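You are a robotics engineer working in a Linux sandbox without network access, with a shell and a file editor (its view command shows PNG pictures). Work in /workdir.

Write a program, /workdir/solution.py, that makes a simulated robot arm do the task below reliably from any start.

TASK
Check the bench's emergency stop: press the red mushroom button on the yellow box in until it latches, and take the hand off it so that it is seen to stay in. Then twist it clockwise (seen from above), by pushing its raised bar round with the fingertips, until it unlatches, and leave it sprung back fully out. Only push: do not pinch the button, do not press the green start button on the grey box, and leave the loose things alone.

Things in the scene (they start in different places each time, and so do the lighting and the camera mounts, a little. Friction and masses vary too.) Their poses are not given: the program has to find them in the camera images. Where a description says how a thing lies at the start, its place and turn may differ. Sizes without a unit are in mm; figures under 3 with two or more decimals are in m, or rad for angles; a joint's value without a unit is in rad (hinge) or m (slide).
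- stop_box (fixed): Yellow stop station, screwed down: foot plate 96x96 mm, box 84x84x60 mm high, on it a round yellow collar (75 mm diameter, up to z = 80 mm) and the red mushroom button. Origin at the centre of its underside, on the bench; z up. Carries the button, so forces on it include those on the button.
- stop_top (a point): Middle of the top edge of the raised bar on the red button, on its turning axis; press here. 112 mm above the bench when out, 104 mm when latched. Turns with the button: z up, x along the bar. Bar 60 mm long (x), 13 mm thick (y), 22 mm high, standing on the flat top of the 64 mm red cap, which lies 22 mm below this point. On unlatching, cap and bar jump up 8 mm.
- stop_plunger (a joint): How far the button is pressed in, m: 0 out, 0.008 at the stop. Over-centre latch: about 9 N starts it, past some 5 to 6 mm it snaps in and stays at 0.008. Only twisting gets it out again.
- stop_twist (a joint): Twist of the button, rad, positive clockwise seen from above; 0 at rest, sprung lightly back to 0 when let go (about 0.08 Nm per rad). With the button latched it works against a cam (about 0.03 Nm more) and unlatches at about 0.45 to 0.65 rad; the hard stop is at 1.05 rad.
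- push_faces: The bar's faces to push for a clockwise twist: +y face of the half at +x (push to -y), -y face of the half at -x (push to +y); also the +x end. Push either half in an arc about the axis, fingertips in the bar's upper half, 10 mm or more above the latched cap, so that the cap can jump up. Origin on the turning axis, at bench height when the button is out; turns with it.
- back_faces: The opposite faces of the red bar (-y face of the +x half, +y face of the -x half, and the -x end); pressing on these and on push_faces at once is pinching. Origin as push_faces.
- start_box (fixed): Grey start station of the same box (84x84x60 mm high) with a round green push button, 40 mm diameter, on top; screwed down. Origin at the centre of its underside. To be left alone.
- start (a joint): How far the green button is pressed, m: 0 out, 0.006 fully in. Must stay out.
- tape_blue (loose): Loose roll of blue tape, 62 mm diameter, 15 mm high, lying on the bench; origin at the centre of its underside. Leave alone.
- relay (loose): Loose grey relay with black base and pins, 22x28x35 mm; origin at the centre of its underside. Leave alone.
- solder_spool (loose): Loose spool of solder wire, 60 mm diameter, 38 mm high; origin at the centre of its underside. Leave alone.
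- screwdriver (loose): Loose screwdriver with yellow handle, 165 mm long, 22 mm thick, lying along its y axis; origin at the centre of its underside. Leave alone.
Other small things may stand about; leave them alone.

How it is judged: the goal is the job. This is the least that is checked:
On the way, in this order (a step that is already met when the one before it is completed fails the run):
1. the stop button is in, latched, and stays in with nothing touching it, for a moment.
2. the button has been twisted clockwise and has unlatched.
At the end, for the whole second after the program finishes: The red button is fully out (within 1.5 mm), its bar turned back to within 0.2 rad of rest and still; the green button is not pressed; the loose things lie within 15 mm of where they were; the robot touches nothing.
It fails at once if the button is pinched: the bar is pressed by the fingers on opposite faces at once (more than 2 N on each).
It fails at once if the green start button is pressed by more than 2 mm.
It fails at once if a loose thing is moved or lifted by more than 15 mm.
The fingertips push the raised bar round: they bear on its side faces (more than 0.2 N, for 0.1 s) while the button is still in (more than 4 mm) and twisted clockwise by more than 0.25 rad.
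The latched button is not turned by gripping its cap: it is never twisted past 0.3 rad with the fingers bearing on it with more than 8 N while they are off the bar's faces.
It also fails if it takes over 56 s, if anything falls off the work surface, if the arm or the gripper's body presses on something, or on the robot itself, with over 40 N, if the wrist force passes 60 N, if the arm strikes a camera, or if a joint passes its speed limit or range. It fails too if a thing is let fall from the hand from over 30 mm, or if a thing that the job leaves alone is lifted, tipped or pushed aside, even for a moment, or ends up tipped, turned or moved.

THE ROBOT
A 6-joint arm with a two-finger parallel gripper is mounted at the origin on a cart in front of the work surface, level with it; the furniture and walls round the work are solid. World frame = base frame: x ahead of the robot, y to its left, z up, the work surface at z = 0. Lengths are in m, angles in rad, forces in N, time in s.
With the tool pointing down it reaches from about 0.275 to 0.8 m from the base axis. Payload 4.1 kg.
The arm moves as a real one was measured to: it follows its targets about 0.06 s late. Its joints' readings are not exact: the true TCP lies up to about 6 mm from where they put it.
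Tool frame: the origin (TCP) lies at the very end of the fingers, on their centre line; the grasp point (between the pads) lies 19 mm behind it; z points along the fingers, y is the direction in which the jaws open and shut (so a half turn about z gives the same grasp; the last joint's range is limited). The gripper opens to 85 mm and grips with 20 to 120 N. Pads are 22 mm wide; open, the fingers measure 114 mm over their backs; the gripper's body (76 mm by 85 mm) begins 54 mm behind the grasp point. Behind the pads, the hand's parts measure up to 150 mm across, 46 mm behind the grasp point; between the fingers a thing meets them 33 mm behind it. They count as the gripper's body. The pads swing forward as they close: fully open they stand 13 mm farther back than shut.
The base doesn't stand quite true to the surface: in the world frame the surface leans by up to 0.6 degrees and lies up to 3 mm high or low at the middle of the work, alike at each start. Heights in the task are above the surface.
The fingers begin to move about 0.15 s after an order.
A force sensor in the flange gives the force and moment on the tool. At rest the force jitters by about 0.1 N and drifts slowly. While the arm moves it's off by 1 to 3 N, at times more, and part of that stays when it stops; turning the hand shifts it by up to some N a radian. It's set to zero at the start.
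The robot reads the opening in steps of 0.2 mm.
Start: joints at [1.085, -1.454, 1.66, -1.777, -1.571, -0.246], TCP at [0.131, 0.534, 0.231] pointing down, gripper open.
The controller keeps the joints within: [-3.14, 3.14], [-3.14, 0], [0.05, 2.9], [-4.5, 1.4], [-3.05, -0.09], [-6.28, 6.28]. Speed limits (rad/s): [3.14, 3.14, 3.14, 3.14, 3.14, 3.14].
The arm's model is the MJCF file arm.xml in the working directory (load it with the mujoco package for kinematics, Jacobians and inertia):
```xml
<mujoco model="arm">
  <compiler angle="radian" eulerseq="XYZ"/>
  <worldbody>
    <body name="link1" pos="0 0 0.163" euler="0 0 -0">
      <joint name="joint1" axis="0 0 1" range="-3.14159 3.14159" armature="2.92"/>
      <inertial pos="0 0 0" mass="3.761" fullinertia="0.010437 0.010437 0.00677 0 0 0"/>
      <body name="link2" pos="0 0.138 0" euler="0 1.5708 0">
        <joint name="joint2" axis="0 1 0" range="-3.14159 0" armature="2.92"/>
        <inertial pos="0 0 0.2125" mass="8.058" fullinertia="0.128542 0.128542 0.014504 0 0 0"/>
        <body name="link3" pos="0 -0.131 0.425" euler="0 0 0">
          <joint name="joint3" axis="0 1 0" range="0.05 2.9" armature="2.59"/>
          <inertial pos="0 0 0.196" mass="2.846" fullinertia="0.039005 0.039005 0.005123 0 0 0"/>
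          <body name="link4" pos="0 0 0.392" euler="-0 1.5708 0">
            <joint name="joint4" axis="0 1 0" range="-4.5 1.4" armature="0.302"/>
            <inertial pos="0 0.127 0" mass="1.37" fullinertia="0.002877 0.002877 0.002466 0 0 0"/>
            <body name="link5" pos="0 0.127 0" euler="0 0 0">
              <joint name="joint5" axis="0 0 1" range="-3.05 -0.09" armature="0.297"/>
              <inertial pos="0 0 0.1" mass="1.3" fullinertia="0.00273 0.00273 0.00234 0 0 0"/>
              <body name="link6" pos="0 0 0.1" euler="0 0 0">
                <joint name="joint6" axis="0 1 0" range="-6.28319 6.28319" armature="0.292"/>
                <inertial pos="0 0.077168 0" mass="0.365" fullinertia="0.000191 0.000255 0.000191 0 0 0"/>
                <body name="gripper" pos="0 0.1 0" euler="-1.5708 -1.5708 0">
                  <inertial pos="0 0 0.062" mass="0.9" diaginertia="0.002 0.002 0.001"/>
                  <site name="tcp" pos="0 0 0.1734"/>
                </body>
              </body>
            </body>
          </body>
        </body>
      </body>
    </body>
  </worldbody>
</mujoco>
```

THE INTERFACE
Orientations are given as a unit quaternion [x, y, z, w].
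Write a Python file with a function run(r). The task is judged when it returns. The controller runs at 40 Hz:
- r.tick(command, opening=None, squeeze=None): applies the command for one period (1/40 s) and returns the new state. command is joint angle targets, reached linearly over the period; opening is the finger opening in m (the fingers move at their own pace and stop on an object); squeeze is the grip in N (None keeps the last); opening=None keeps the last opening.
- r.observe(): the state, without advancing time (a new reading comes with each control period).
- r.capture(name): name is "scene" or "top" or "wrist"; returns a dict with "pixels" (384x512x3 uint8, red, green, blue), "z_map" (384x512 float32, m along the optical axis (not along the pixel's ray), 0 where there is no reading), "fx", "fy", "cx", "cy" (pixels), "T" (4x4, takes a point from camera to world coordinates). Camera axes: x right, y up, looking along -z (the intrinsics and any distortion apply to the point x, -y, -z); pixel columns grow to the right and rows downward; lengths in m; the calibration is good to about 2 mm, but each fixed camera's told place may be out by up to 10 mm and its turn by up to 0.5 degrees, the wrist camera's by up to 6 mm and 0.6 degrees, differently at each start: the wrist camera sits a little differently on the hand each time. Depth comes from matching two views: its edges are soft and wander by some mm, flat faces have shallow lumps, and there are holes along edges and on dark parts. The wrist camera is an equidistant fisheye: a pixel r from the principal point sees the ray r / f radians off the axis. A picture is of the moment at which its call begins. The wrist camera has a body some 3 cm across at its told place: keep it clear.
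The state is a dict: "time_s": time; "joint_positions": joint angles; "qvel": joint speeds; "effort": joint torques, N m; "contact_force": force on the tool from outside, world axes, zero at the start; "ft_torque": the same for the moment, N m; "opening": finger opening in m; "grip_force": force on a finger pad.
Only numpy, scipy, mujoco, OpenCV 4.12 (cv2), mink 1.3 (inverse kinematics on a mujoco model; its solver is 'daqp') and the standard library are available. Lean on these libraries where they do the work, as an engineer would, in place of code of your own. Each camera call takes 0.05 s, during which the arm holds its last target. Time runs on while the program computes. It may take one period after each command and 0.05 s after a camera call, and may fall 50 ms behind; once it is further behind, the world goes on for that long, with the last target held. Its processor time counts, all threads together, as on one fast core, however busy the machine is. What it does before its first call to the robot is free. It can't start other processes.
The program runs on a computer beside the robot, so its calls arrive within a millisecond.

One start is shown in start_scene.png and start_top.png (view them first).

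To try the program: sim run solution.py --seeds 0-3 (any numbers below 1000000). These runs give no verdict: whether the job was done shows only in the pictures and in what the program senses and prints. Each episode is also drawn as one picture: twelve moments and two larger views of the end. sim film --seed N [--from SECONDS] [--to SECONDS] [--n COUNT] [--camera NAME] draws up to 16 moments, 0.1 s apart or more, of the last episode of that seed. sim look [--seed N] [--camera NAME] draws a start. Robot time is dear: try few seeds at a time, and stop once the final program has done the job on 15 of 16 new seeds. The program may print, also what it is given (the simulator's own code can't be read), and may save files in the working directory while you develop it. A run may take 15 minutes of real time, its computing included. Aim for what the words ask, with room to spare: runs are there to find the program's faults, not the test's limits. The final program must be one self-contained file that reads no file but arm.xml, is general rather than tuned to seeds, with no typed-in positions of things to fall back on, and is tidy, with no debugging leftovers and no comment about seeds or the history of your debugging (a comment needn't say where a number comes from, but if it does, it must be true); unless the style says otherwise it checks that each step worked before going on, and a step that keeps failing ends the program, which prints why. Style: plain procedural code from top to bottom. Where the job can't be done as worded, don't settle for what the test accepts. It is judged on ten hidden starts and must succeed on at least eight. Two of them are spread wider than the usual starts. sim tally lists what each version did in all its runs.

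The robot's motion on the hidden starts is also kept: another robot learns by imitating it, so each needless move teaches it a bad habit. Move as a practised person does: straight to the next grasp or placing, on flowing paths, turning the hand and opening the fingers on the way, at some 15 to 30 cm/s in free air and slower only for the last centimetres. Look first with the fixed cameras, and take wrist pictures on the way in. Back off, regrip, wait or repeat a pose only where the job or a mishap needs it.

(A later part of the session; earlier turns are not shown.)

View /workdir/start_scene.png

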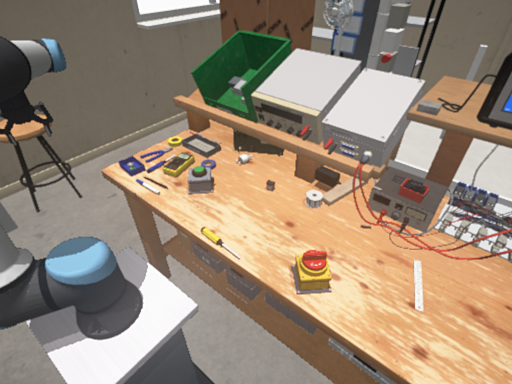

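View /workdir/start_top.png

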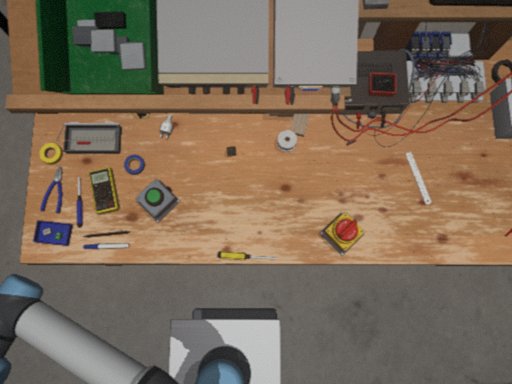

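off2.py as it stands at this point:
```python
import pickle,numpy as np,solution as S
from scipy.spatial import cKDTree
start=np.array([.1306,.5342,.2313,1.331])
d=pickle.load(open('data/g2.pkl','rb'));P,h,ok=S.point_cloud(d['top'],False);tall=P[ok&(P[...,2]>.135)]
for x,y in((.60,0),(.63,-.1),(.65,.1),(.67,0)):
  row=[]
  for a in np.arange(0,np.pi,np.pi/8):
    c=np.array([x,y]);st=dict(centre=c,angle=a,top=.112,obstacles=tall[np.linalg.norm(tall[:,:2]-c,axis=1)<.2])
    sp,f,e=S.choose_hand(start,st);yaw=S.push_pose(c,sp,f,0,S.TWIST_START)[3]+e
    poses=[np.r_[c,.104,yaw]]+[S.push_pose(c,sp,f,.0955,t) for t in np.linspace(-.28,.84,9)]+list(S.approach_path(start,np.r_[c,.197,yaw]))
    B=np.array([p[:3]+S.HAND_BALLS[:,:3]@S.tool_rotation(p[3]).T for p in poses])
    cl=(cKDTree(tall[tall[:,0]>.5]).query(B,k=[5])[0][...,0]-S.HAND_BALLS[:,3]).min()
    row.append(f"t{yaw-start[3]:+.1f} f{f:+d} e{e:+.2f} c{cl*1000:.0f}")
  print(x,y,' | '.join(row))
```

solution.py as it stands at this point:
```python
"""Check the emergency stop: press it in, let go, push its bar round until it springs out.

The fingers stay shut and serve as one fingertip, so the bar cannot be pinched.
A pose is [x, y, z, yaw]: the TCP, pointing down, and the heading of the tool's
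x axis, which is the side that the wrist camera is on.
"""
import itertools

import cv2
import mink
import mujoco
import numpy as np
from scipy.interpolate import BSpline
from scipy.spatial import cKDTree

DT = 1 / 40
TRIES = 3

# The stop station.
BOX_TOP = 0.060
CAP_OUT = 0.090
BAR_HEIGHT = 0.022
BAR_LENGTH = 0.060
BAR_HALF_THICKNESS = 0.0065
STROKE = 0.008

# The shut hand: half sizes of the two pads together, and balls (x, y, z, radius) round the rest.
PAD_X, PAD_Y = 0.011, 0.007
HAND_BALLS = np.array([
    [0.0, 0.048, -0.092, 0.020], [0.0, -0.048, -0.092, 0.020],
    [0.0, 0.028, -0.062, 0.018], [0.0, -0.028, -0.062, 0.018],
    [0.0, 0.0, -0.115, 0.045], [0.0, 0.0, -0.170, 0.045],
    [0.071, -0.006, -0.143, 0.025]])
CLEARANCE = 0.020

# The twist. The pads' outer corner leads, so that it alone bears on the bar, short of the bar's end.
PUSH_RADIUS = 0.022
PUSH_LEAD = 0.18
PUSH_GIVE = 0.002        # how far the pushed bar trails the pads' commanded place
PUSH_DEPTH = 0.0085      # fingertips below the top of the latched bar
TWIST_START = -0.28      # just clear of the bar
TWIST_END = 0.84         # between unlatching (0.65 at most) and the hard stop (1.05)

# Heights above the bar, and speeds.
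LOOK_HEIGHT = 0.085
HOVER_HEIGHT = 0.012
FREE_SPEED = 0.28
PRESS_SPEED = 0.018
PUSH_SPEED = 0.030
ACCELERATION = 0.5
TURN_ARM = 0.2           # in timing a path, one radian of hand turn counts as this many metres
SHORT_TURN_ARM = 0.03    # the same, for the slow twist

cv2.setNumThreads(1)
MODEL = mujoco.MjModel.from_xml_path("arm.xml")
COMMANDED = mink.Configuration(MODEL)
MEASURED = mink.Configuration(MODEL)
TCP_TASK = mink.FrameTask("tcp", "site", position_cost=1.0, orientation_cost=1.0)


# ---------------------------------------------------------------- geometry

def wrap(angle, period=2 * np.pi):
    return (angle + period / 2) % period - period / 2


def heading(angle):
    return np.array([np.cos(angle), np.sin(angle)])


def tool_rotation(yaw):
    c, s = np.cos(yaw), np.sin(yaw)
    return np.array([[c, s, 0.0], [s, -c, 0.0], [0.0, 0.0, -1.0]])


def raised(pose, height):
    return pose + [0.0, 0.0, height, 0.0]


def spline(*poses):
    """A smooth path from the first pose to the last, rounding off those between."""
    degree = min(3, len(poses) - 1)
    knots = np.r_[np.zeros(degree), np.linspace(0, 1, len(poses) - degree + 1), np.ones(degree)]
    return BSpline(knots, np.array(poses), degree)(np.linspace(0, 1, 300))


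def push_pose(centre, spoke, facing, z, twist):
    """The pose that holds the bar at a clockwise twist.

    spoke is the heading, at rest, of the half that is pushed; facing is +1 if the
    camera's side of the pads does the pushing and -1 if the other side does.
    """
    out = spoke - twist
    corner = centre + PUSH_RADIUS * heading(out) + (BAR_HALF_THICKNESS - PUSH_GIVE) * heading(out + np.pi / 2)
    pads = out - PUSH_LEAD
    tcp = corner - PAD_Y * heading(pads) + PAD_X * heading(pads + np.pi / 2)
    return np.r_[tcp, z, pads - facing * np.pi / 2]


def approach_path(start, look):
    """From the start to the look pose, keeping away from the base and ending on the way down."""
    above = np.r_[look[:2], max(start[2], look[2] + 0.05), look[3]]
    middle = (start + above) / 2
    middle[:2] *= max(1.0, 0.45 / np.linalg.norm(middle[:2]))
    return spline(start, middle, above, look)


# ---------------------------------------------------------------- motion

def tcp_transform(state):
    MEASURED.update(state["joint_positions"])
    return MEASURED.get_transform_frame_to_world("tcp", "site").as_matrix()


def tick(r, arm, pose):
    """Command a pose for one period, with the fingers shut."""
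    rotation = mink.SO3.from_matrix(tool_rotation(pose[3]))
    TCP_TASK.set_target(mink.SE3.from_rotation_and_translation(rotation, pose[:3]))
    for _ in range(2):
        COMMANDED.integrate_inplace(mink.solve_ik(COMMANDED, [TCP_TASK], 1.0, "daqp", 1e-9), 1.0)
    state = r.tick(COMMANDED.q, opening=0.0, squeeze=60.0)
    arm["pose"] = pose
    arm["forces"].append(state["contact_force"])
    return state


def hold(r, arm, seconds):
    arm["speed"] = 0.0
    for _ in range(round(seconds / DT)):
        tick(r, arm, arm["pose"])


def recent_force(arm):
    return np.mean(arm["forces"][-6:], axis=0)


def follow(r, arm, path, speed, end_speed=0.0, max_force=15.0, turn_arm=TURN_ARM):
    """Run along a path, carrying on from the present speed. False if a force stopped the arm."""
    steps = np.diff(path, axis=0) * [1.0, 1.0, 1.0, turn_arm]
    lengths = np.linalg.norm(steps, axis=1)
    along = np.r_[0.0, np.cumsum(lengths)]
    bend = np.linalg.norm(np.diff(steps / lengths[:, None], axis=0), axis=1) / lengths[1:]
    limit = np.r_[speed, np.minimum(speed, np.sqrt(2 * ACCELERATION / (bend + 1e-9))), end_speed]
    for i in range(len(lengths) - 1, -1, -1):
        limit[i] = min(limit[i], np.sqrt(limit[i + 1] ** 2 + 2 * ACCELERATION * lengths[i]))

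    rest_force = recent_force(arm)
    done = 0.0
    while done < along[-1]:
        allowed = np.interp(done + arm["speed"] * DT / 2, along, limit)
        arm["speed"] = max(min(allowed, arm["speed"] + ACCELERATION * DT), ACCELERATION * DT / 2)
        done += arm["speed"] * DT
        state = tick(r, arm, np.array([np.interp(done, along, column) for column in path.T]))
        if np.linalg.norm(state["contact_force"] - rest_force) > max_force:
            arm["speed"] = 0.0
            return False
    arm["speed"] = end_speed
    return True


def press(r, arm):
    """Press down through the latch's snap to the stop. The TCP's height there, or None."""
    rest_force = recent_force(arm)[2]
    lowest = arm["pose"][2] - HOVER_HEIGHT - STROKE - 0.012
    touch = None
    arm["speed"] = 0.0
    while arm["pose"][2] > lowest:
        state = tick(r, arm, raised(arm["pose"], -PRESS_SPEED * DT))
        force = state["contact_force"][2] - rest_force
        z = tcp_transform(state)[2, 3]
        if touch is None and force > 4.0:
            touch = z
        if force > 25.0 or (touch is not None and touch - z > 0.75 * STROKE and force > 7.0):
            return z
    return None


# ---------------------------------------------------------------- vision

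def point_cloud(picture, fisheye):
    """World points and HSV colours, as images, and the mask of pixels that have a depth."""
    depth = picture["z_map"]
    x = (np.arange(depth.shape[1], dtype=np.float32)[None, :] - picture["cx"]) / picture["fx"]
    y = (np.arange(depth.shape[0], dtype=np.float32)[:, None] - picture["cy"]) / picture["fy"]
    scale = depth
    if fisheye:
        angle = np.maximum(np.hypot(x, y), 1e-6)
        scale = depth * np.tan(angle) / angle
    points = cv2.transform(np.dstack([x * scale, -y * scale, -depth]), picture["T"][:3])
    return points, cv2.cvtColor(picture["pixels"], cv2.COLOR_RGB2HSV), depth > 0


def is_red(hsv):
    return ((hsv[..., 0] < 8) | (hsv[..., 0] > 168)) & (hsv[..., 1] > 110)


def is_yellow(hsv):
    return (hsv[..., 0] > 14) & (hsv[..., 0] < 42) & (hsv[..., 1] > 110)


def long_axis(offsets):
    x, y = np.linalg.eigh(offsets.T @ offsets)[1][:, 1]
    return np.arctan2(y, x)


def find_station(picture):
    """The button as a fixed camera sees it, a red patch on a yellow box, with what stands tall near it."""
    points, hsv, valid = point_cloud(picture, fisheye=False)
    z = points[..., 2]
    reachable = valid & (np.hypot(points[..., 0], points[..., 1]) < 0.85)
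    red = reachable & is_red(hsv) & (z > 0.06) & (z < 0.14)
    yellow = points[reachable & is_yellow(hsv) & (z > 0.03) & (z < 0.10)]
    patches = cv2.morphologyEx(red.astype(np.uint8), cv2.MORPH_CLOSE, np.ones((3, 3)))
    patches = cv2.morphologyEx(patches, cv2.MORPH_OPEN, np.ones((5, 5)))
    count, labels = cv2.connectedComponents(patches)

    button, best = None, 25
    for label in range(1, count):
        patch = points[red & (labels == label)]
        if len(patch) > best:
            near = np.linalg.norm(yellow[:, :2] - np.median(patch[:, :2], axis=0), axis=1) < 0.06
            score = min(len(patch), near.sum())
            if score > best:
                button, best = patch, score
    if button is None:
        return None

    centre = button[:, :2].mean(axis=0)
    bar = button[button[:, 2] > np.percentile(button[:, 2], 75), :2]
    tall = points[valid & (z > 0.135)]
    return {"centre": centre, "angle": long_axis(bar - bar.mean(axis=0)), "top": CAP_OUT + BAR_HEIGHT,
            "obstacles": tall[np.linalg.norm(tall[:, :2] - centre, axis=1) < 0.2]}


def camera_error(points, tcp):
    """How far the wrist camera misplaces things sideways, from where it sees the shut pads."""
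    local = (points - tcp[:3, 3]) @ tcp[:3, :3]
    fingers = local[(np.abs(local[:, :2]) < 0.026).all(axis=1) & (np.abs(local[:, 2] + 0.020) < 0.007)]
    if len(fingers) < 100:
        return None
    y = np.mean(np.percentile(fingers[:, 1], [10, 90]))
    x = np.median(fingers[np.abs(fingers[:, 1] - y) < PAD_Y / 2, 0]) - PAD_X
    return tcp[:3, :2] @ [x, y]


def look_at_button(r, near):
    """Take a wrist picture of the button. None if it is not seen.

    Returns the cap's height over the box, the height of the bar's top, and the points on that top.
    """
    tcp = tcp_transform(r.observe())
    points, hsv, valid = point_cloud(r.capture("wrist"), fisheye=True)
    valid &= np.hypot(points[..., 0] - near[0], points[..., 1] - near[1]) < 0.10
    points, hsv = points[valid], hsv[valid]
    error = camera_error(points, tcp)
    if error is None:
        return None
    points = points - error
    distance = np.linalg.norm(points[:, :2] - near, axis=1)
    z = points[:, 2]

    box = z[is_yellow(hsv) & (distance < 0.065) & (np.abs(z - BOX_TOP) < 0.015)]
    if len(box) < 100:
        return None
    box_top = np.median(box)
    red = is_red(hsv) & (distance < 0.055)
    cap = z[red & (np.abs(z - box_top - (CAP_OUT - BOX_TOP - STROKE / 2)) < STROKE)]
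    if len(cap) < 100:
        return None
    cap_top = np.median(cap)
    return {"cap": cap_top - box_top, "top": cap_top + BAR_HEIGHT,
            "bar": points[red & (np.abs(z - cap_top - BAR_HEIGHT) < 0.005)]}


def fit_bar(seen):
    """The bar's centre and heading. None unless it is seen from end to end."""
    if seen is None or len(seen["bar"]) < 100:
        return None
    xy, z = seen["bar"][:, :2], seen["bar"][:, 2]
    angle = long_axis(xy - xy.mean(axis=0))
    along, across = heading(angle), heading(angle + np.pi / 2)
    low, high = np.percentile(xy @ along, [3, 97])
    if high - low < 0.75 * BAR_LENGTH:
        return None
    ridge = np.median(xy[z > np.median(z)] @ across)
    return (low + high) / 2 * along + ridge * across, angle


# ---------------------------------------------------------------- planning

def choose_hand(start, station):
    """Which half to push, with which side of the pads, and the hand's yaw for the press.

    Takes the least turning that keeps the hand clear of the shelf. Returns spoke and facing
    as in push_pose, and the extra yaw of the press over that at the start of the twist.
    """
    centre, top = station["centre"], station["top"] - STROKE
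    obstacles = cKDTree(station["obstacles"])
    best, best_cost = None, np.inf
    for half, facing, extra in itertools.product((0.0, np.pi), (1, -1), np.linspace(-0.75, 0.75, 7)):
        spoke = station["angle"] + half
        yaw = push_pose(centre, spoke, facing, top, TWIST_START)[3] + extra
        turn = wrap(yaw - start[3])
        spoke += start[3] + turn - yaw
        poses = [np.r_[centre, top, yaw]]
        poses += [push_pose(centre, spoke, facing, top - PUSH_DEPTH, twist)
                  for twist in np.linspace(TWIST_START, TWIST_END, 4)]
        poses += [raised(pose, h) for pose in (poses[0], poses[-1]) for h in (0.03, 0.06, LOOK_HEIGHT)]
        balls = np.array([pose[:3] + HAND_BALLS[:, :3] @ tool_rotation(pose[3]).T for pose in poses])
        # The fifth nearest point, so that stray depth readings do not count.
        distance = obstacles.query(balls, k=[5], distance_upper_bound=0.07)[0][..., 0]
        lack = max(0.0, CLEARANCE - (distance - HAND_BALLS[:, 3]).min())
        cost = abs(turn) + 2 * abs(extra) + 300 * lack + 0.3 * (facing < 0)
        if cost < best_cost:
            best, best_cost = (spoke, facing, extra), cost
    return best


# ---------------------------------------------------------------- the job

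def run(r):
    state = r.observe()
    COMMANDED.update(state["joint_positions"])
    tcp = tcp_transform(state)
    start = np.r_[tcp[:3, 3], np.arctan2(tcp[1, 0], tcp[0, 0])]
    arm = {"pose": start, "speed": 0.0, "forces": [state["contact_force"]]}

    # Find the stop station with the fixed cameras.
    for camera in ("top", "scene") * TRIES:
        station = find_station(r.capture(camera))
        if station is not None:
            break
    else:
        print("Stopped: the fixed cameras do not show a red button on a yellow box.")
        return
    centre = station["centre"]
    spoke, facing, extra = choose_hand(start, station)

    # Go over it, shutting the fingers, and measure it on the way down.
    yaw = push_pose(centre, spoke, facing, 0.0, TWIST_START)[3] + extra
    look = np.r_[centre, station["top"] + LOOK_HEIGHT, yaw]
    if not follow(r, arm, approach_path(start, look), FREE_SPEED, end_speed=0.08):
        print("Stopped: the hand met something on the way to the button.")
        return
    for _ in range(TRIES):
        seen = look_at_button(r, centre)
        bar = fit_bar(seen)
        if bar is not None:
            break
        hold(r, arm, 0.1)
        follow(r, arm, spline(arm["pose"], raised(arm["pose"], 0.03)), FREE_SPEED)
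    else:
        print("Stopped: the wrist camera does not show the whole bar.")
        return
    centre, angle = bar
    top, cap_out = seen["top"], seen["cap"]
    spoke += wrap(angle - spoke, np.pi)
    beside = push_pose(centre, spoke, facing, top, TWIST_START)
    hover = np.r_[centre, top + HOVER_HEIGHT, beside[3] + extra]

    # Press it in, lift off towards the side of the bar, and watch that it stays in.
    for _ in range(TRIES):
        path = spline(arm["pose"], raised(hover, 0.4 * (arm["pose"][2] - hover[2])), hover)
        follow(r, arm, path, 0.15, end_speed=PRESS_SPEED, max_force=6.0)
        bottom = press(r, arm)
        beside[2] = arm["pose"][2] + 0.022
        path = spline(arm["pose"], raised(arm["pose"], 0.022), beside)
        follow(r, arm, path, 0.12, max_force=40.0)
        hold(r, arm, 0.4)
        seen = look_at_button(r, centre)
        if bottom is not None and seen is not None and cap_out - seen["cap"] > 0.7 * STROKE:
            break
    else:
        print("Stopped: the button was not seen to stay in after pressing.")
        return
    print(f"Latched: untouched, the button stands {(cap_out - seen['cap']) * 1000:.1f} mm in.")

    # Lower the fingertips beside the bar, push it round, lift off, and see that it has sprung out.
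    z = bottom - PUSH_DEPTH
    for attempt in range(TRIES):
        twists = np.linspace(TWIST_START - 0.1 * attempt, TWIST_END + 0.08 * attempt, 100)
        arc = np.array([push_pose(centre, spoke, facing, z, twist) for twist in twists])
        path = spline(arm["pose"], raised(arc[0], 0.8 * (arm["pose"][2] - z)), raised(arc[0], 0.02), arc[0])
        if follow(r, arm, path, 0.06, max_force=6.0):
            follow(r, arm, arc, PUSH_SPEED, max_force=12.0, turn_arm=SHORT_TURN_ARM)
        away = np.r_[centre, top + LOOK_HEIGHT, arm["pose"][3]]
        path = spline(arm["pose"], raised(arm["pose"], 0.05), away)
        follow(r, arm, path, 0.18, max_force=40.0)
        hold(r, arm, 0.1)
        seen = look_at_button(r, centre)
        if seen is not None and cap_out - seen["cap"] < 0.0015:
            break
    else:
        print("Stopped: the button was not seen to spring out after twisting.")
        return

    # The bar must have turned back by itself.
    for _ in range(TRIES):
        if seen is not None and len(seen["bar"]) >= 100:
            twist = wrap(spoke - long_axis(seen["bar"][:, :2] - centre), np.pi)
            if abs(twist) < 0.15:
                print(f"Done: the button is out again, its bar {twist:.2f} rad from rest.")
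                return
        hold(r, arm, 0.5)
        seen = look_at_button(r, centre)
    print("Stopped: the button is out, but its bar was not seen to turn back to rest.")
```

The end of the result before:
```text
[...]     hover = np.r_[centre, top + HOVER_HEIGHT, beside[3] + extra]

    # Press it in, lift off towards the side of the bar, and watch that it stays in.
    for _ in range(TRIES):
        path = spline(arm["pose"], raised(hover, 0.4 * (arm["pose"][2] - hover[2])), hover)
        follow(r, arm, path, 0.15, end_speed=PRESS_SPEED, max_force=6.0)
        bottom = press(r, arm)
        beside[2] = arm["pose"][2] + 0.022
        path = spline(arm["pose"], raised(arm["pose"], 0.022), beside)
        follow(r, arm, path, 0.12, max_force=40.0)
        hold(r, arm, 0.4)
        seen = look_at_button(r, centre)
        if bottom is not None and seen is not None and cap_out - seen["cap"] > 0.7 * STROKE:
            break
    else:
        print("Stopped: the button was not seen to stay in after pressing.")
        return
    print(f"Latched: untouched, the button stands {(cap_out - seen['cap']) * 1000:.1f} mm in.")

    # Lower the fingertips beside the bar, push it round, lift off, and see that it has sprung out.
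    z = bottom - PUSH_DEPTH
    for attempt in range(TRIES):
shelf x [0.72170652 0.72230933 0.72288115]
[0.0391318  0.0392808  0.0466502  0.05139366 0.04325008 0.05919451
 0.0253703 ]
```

```bash
cd /workdir; python - <<'E'
s=open('solution.py').read()
def rep(a,b):
    global s
    assert a in s,a
    s=s.replace(a,b)
rep('''    return spline(start, middle, above, look)
''','''    return spline(start, middle, above, look)


def release_path(pose, centre, top):
    """Up off the bar, to where the wrist camera sees the whole button."""
    return spline(pose, raised(pose, 0.05), np.r_[centre, top + LOOK_HEIGHT, pose[3]])
''')
rep('''        poses = [np.r_[centre, top, yaw]]
''','''        poses = [np.r_[centre, top + height, yaw] for height in np.linspace(0.0, LOOK_HEIGHT, 4)]
''')
rep('''        poses += [raised(pose, h) for pose in (poses[0], poses[-1]) for h in (0.03, 0.06, LOOK_HEIGHT)]
''','''        poses += list(release_path(poses[-1], centre, station["top"])[::-75])
''')
rep('''        away = np.r_[centre, top + LOOK_HEIGHT, arm["pose"][3]]
        path = spline(arm["pose"], raised(arm["pose"], 0.05), away)
        follow(r, arm, path, 0.18, max_force=40.0)
''','''        follow(r, arm, release_path(arm["pose"], centre, top), 0.18, max_force=40.0)
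''')
open('solution.py','w').write(s)
E
python off2.py; sim run solution.py --seeds 100-103
```

```text
0.6 0 t+0.3 f+1 e+0.00 c58 | t+0.7 f+1 e+0.00 c63 | t+1.1 f+1 e+0.00 c65 | t+1.5 f+1 e+0.00 c65 | t-1.2 f+1 e+0.00 c60 | t-0.8 f+1 e+0.00 c66 | t-0.4 f+1 e+0.00 c66 | t-0.1 f+1 e+0.00 c61
0.63 -0.1 t+0.3 f+1 e+0.00 c30 | t+0.7 f+1 e+0.00 c34 | t+1.1 f+1 e+0.00 c35 | t+1.5 f+1 e+0.00 c35 | t-0.7 f+1 e+0.50 c25 | t-0.8 f+1 e+0.00 c22 | t-0.4 f+1 e+0.00 c25 | t-0.1 f+1 e+0.00 c28
0.65 0.1 t-0.4 f+1 e-0.75 c17 | t+0.7 f+1 e+0.00 c11 | t+1.1 f+1 e+0.00 c11 | t+1.5 f+1 e+0.00 c11 | t-0.7 f+1 e+0.50 c14 | t-0.6 f+1 e+0.25 c19 | t-0.4 f+1 e+0.00 c20 | t-0.3 f+1 e-0.25 c16
0.67 0 t+0.3 f+1 e+0.00 c-1 | t+0.7 f+1 e+0.00 c-1 | t+1.1 f+1 e+0.00 c-2 | t+1.5 f+1 e+0.00 c-2 | t+1.9 f+1 e+0.00 c-2 | t+2.3 f-1 e+0.00 c15 | t+2.2 f-1 e-0.50 c22 | t-0.1 f+1 e+0.00 c-0
seed 100: ran (10.27 s)
  peaks (forces smoothed over 0.04 s; joint_speed as a share of its limit): {'wrist_N': 12.35, 'joint_speed': 0.26}
  printed:
    Latched: untouched, the button stands 7.9 mm in.
    Done: the button is out again, its bar 0.05 rad from rest.
seed 101: ran (11.22 s)
  peaks (forces smoothed over 0.04 s; joint_speed as a share of its limit): {'wrist_N': 10.73, 'joint_speed': 0.33}
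  printed:
    Latched: untouched, the button stands 7.9 mm in.
    Done: the button is out again, its bar 0.05 rad from rest.
seed 102: ran (10.02 s)
  peaks (forces smoothed over 0.04 s; joint_speed as a share of its limit): {'wrist_N': 10.12, 'joint_speed': 0.26}
  printed:
    Latched: untouched, the button stands 8.2 mm in.
    Done: the button is out again, its bar 0.05 rad from rest.
seed 103: ran (11.2 s)
  peaks (forces smoothed over 0.04 s; joint_speed as a share of its limit): {'wrist_N': 10.28, 'joint_speed': 0.33}
  printed:
    Latched: untouched, the button stands 7.7 mm in.
    Done: the button is out again, its bar 0.05 rad from rest.
seed 100 drawn, picture: /workdir/pics/film_17_100.png
seed 101 drawn, picture: /workdir/pics/film_17_101.png
seed 102 drawn, picture: /workdir/pics/film_17_102.png
seed 103 drawn, picture: /workdir/pics/film_17_103.png
4 run
```

```bash
cd /workdir; sim run solution.py --seeds 104-109 | grep -v drawn;  sim run solution.py --seeds 110-115 | grep -v drawn; ls pics | grep _1[01][0-9].png
```

```text
seed 104: ran (10.42 s)
  peaks (forces smoothed over 0.04 s; joint_speed as a share of its limit): {'wrist_N': 10.26, 'joint_speed': 0.26}
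  printed:
    Latched: untouched, the button stands 7.9 mm in.
    Done: the button is out again, its bar 0.04 rad from rest.
seed 105: ran (10.2 s)
  peaks (forces smoothed over 0.04 s; joint_speed as a share of its limit): {'wrist_N': 10.46, 'joint_speed': 0.26}
  printed:
    Latched: untouched, the button stands 7.8 mm in.
    Done: the button is out again, its bar 0.02 rad from rest.
seed 106: ran (11.05 s)
  peaks (forces smoothed over 0.04 s; joint_speed as a share of its limit): {'wrist_N': 10.61, 'joint_speed': 0.34}
  printed:
    Latched: untouched, the button stands 8.0 mm in.
    Done: the button is out again, its bar 0.03 rad from rest.
seed 107: ran (11.0 s)
  peaks (forces smoothed over 0.04 s; joint_speed as a share of its limit): {'wrist_N': 10.48, 'joint_speed': 0.26}
  printed:
    Latched: untouched, the button stands 7.9 mm in.
    Done: the button is out again, its bar 0.02 rad from rest.
seed 108: ran (10.3 s)
  peaks (forces smoothed over 0.04 s; joint_speed as a share of its limit): {'wrist_N': 11.57, 'joint_speed': 0.26}
  printed:
    Latched: untouched, the button stands 7.9 mm in.
    Done: the button is out again, its bar 0.04 rad from rest.
seed 109: ran (11.77 s)
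  peaks (forces smoothed over 0.04 s; joint_speed as a share of its limit): {'wrist_N': 10.73, 'joint_speed': 0.26}
  printed:
    Latched: untouched, the button stands 7.8 mm in.
    Done: the button is out again, its bar 0.05 rad from rest.
6 run
seed 110: ran (11.25 s)
  peaks (forces smoothed over 0.04 s; joint_speed as a share of its limit): {'wrist_N': 10.27, 'joint_speed': 0.27}
  printed:
    Latched: untouched, the button stands 7.8 mm in.
    Done: the button is out again, its bar 0.05 rad from rest.
seed 111: ran (10.62 s)
  peaks (forces smoothed over 0.04 s; joint_speed as a share of its limit): {'wrist_N': 11.58, 'joint_speed': 0.33}
  printed:
    Latched: untouched, the button stands 7.8 mm in.
    Done: the button is out again, its bar 0.04 rad from rest.
seed 112: ran (10.1 s)
  peaks (forces smoothed over 0.04 s; joint_speed as a share of its limit): {'wrist_N': 10.95, 'joint_speed': 0.26}
  printed:
    Latched: untouched, the button stands 7.9 mm in.
    Done: the button is out again, its bar 0.05 rad from rest.
seed 113: ran (11.35 s)
  peaks (forces smoothed over 0.04 s; joint_speed as a share of its limit): {'wrist_N': 10.9, 'joint_speed': 0.36}
  printed:
    Latched: untouched, the button stands 7.6 mm in.
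    Done: the button is out again, its bar 0.05 rad from rest.
seed 114: ran (10.77 s)
  peaks (forces smoothed over 0.04 s; joint_speed as a share of its limit): {'wrist_N': 11.22, 'joint_speed': 0.31}
  printed:
    Latched: untouched, the button stands 7.6 mm in.
    Done: the button is out again, its bar 0.05 rad from rest.
seed 115: ran (10.82 s)
  peaks (forces smoothed over 0.04 s; joint_speed as a share of its limit): {'wrist_N': 10.23, 'joint_speed': 0.32}
  printed:
    Latched: untouched, the button stands 7.8 mm in.
    Done: the button is out again, its bar 0.05 rad from rest.
6 run
film_17_100.png
film_17_101.png
film_17_102.png
film_17_103.png
film_23_104.png
film_23_105.png
film_23_106.png
film_23_107.png
film_23_108.png
film_23_109.png
film_29_110.png
film_29_111.png
film_29_112.png
film_29_113.png
film_29_114.png
film_29_115.png
```

```bash
cd /workdir; python - <<'E'
import cv2,glob,numpy as np
F=sorted(glob.glob('pics/film_*_1[01][0-9].png'));T=[]
for f in F:
    i=cv2.imread(f);a=i[795:1000,210:410];a=cv2.resize(a,(200,200))
    s0=cv2.resize(i[75:175,80:230],(300,200));s1=cv2.resize(i[525:625,980:1130],(300,200))
    T.append(np.hstack([s0,s1,a]))
cv2.imwrite('a.png',np.vstack([np.hstack(T[k:k+2]) for k in range(0,16,2)]))
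E
sim tally; sed -n '/^def run/,$p' solution.py | tail -32; python -m pyflakes solution.py 2>/dev/null
```

View /workdir/a.png

```text
version 1, grab.py: 6 runs, on seeds 0-5; peak wrist force 0 N, highest fall 0 mm, largest shift of a thing to be left alone 0 mm
version 2, ex.py: 2 runs, on seeds 3-4; peak wrist force 25 N, highest fall 0 mm, largest shift of a thing to be left alone 0 mm
version 3, dbg.py: 2 runs, on seeds 2-3; peak wrist force 11 N, highest fall 0 mm, largest shift of a thing to be left alone 0 mm
version 4, dbg2.py: 1 runs, on seeds 15; peak wrist force 12 N, highest fall 0 mm, largest shift of a thing to be left alone 0 mm
version 5, dbg2.py: 1 runs, on seeds 35; peak wrist force 11 N, highest fall 0 mm, largest shift of a thing to be left alone 0 mm
version 6, dbg3.py: 1 runs, on seeds 20; peak wrist force 10 N, highest fall 0 mm, largest shift of a thing to be left alone 0 mm
version 7, solution.py as it stands: 16 runs, on seeds 100-115; peak wrist force 12 N, highest fall 0 mm, largest shift of a thing to be left alone 0 mm
    else:
        print("Stopped: the button was not seen to stay in after pressing.")
        return
    print(f"Latched: untouched, the button stands {(cap_out - seen['cap']) * 1000:.1f} mm in.")

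    # Lower the fingertips beside the bar, push it round, lift off, and see that it has sprung out.
    z = bottom - PUSH_DEPTH
    for attempt in range(TRIES):
        twists = np.linspace(TWIST_START - 0.1 * attempt, TWIST_END + 0.08 * attempt, 100)
        arc = np.array([push_pose(centre, spoke, facing, z, twist) for twist in twists])
        path = spline(arm["pose"], raised(arc[0], 0.8 * (arm["pose"][2] - z)), raised(arc[0], 0.02), arc[0])
        if follow(r, arm, path, 0.06, max_force=6.0):
            follow(r, arm, arc, PUSH_SPEED, max_force=12.0, turn_arm=SHORT_TURN_ARM)
        follow(r, arm, release_path(arm["pose"], centre, top), 0.18, max_force=40.0)
        hold(r, arm, 0.1)
        seen = look_at_button(r, centre)
        if seen is not None and cap_out - seen["cap"] < 0.0015:
            break
    else:
        print("Stopped: the button was not seen to spring out after twisting.")
        return

    # The bar must have turned back by itself.
    for _ in range(TRIES):
        if seen is not None and len(seen["bar"]) >= 100:
            twist = wrap(spoke - long_axis(seen["bar"][:, :2] - centre), np.pi)
            if abs(twist) < 0.15:
                print(f"Done: the button is out again, its bar {twist:.2f} rad from rest.")
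                return
        hold(r, arm, 0.5)
        seen = look_at_button(r, centre)
    print("Stopped: the button is out, but its bar was not seen to turn back to rest.")
```

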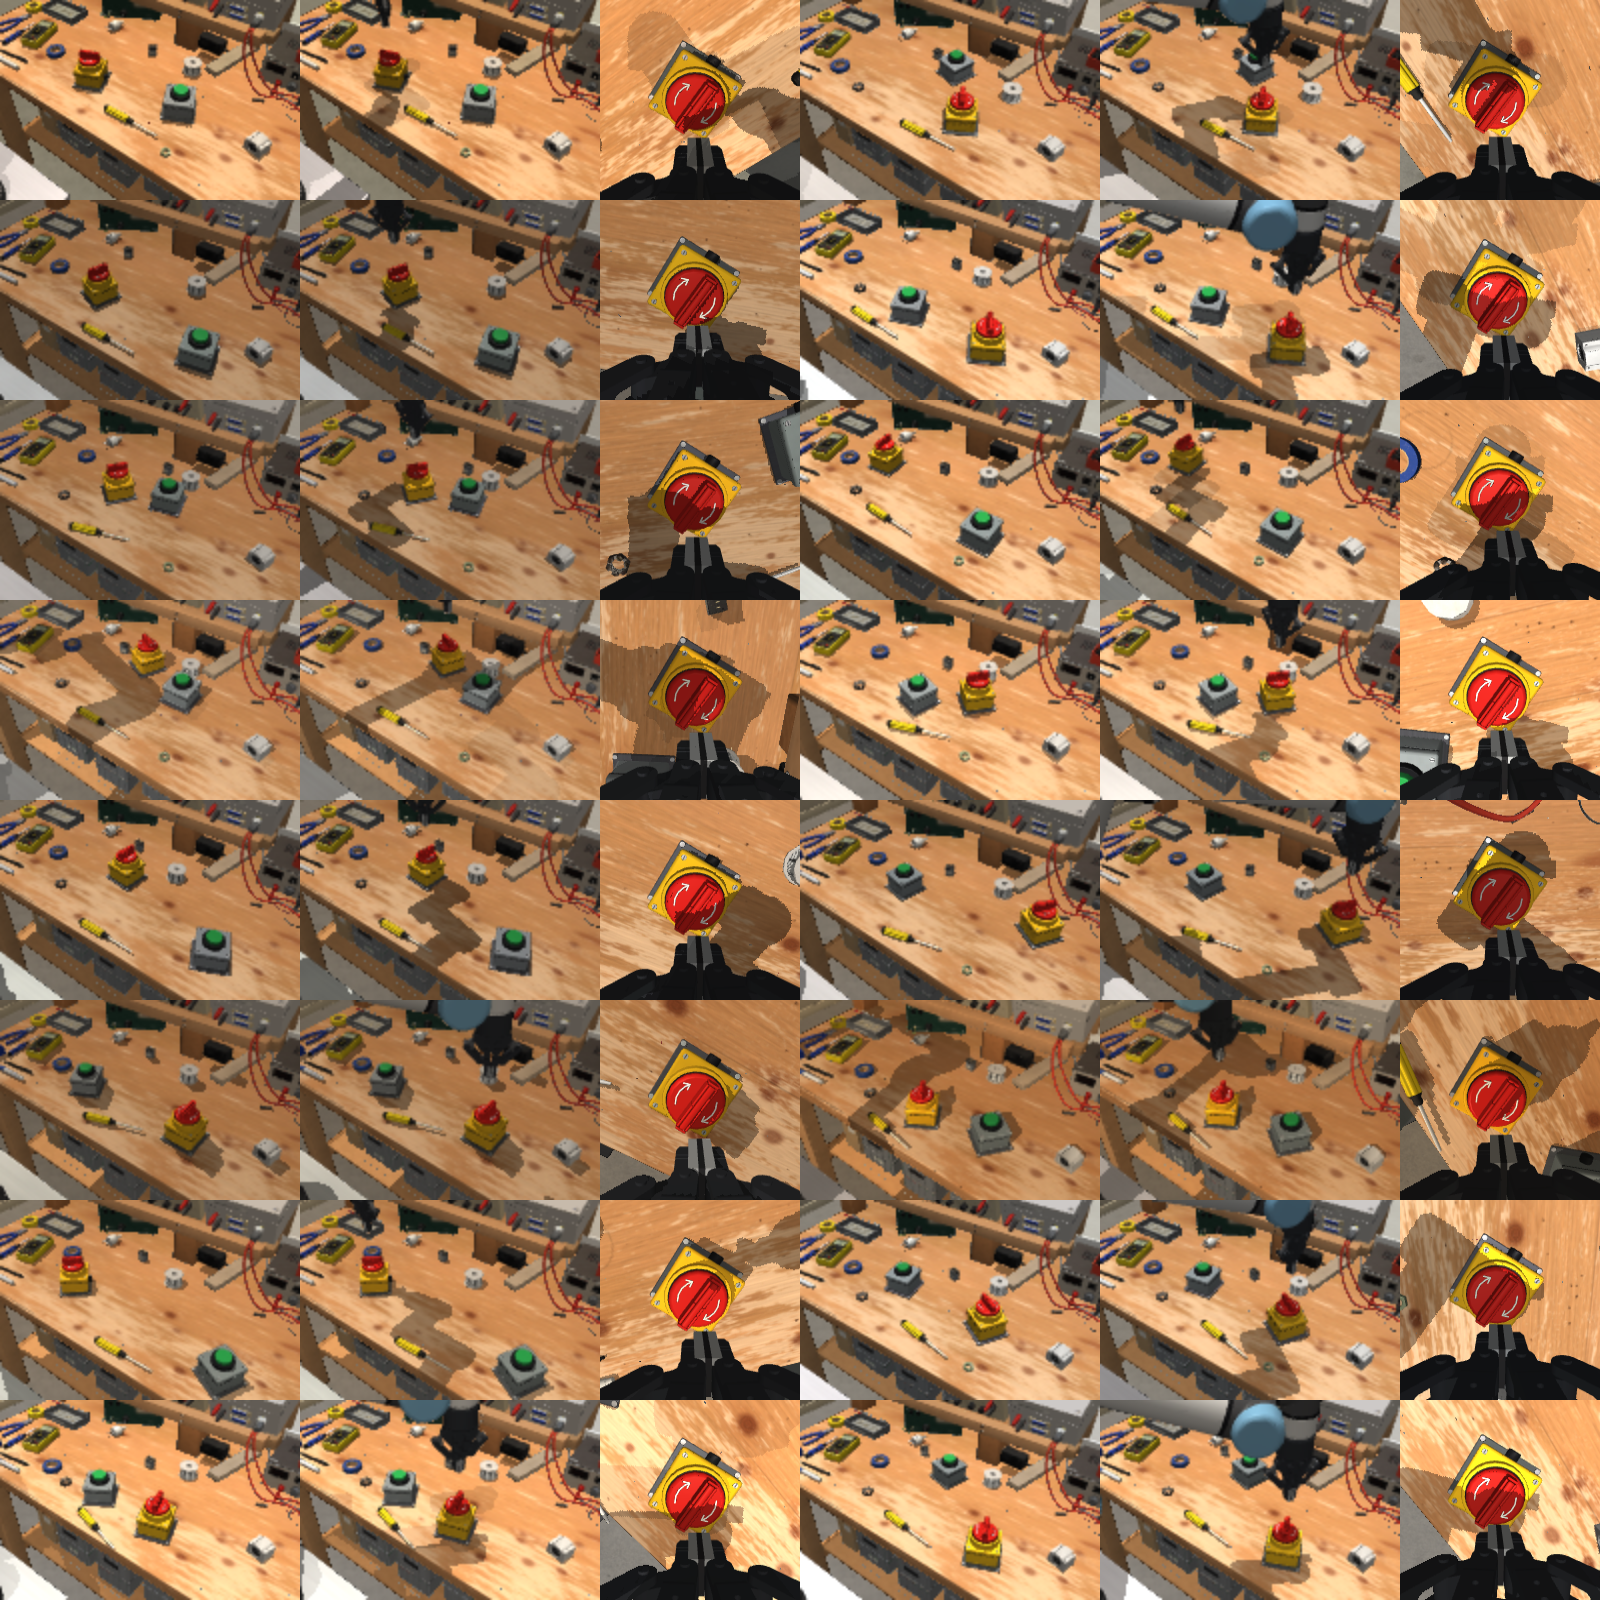

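```bash
cd /workdir; rm -rf data __pycache__ a.png b.png dbg*.py tail*.py v*.py off*.py lg.py ex.py grab.py; ls
```

```text
arm.xml
pics
solution.py
start_scene.png
start_top.png
```

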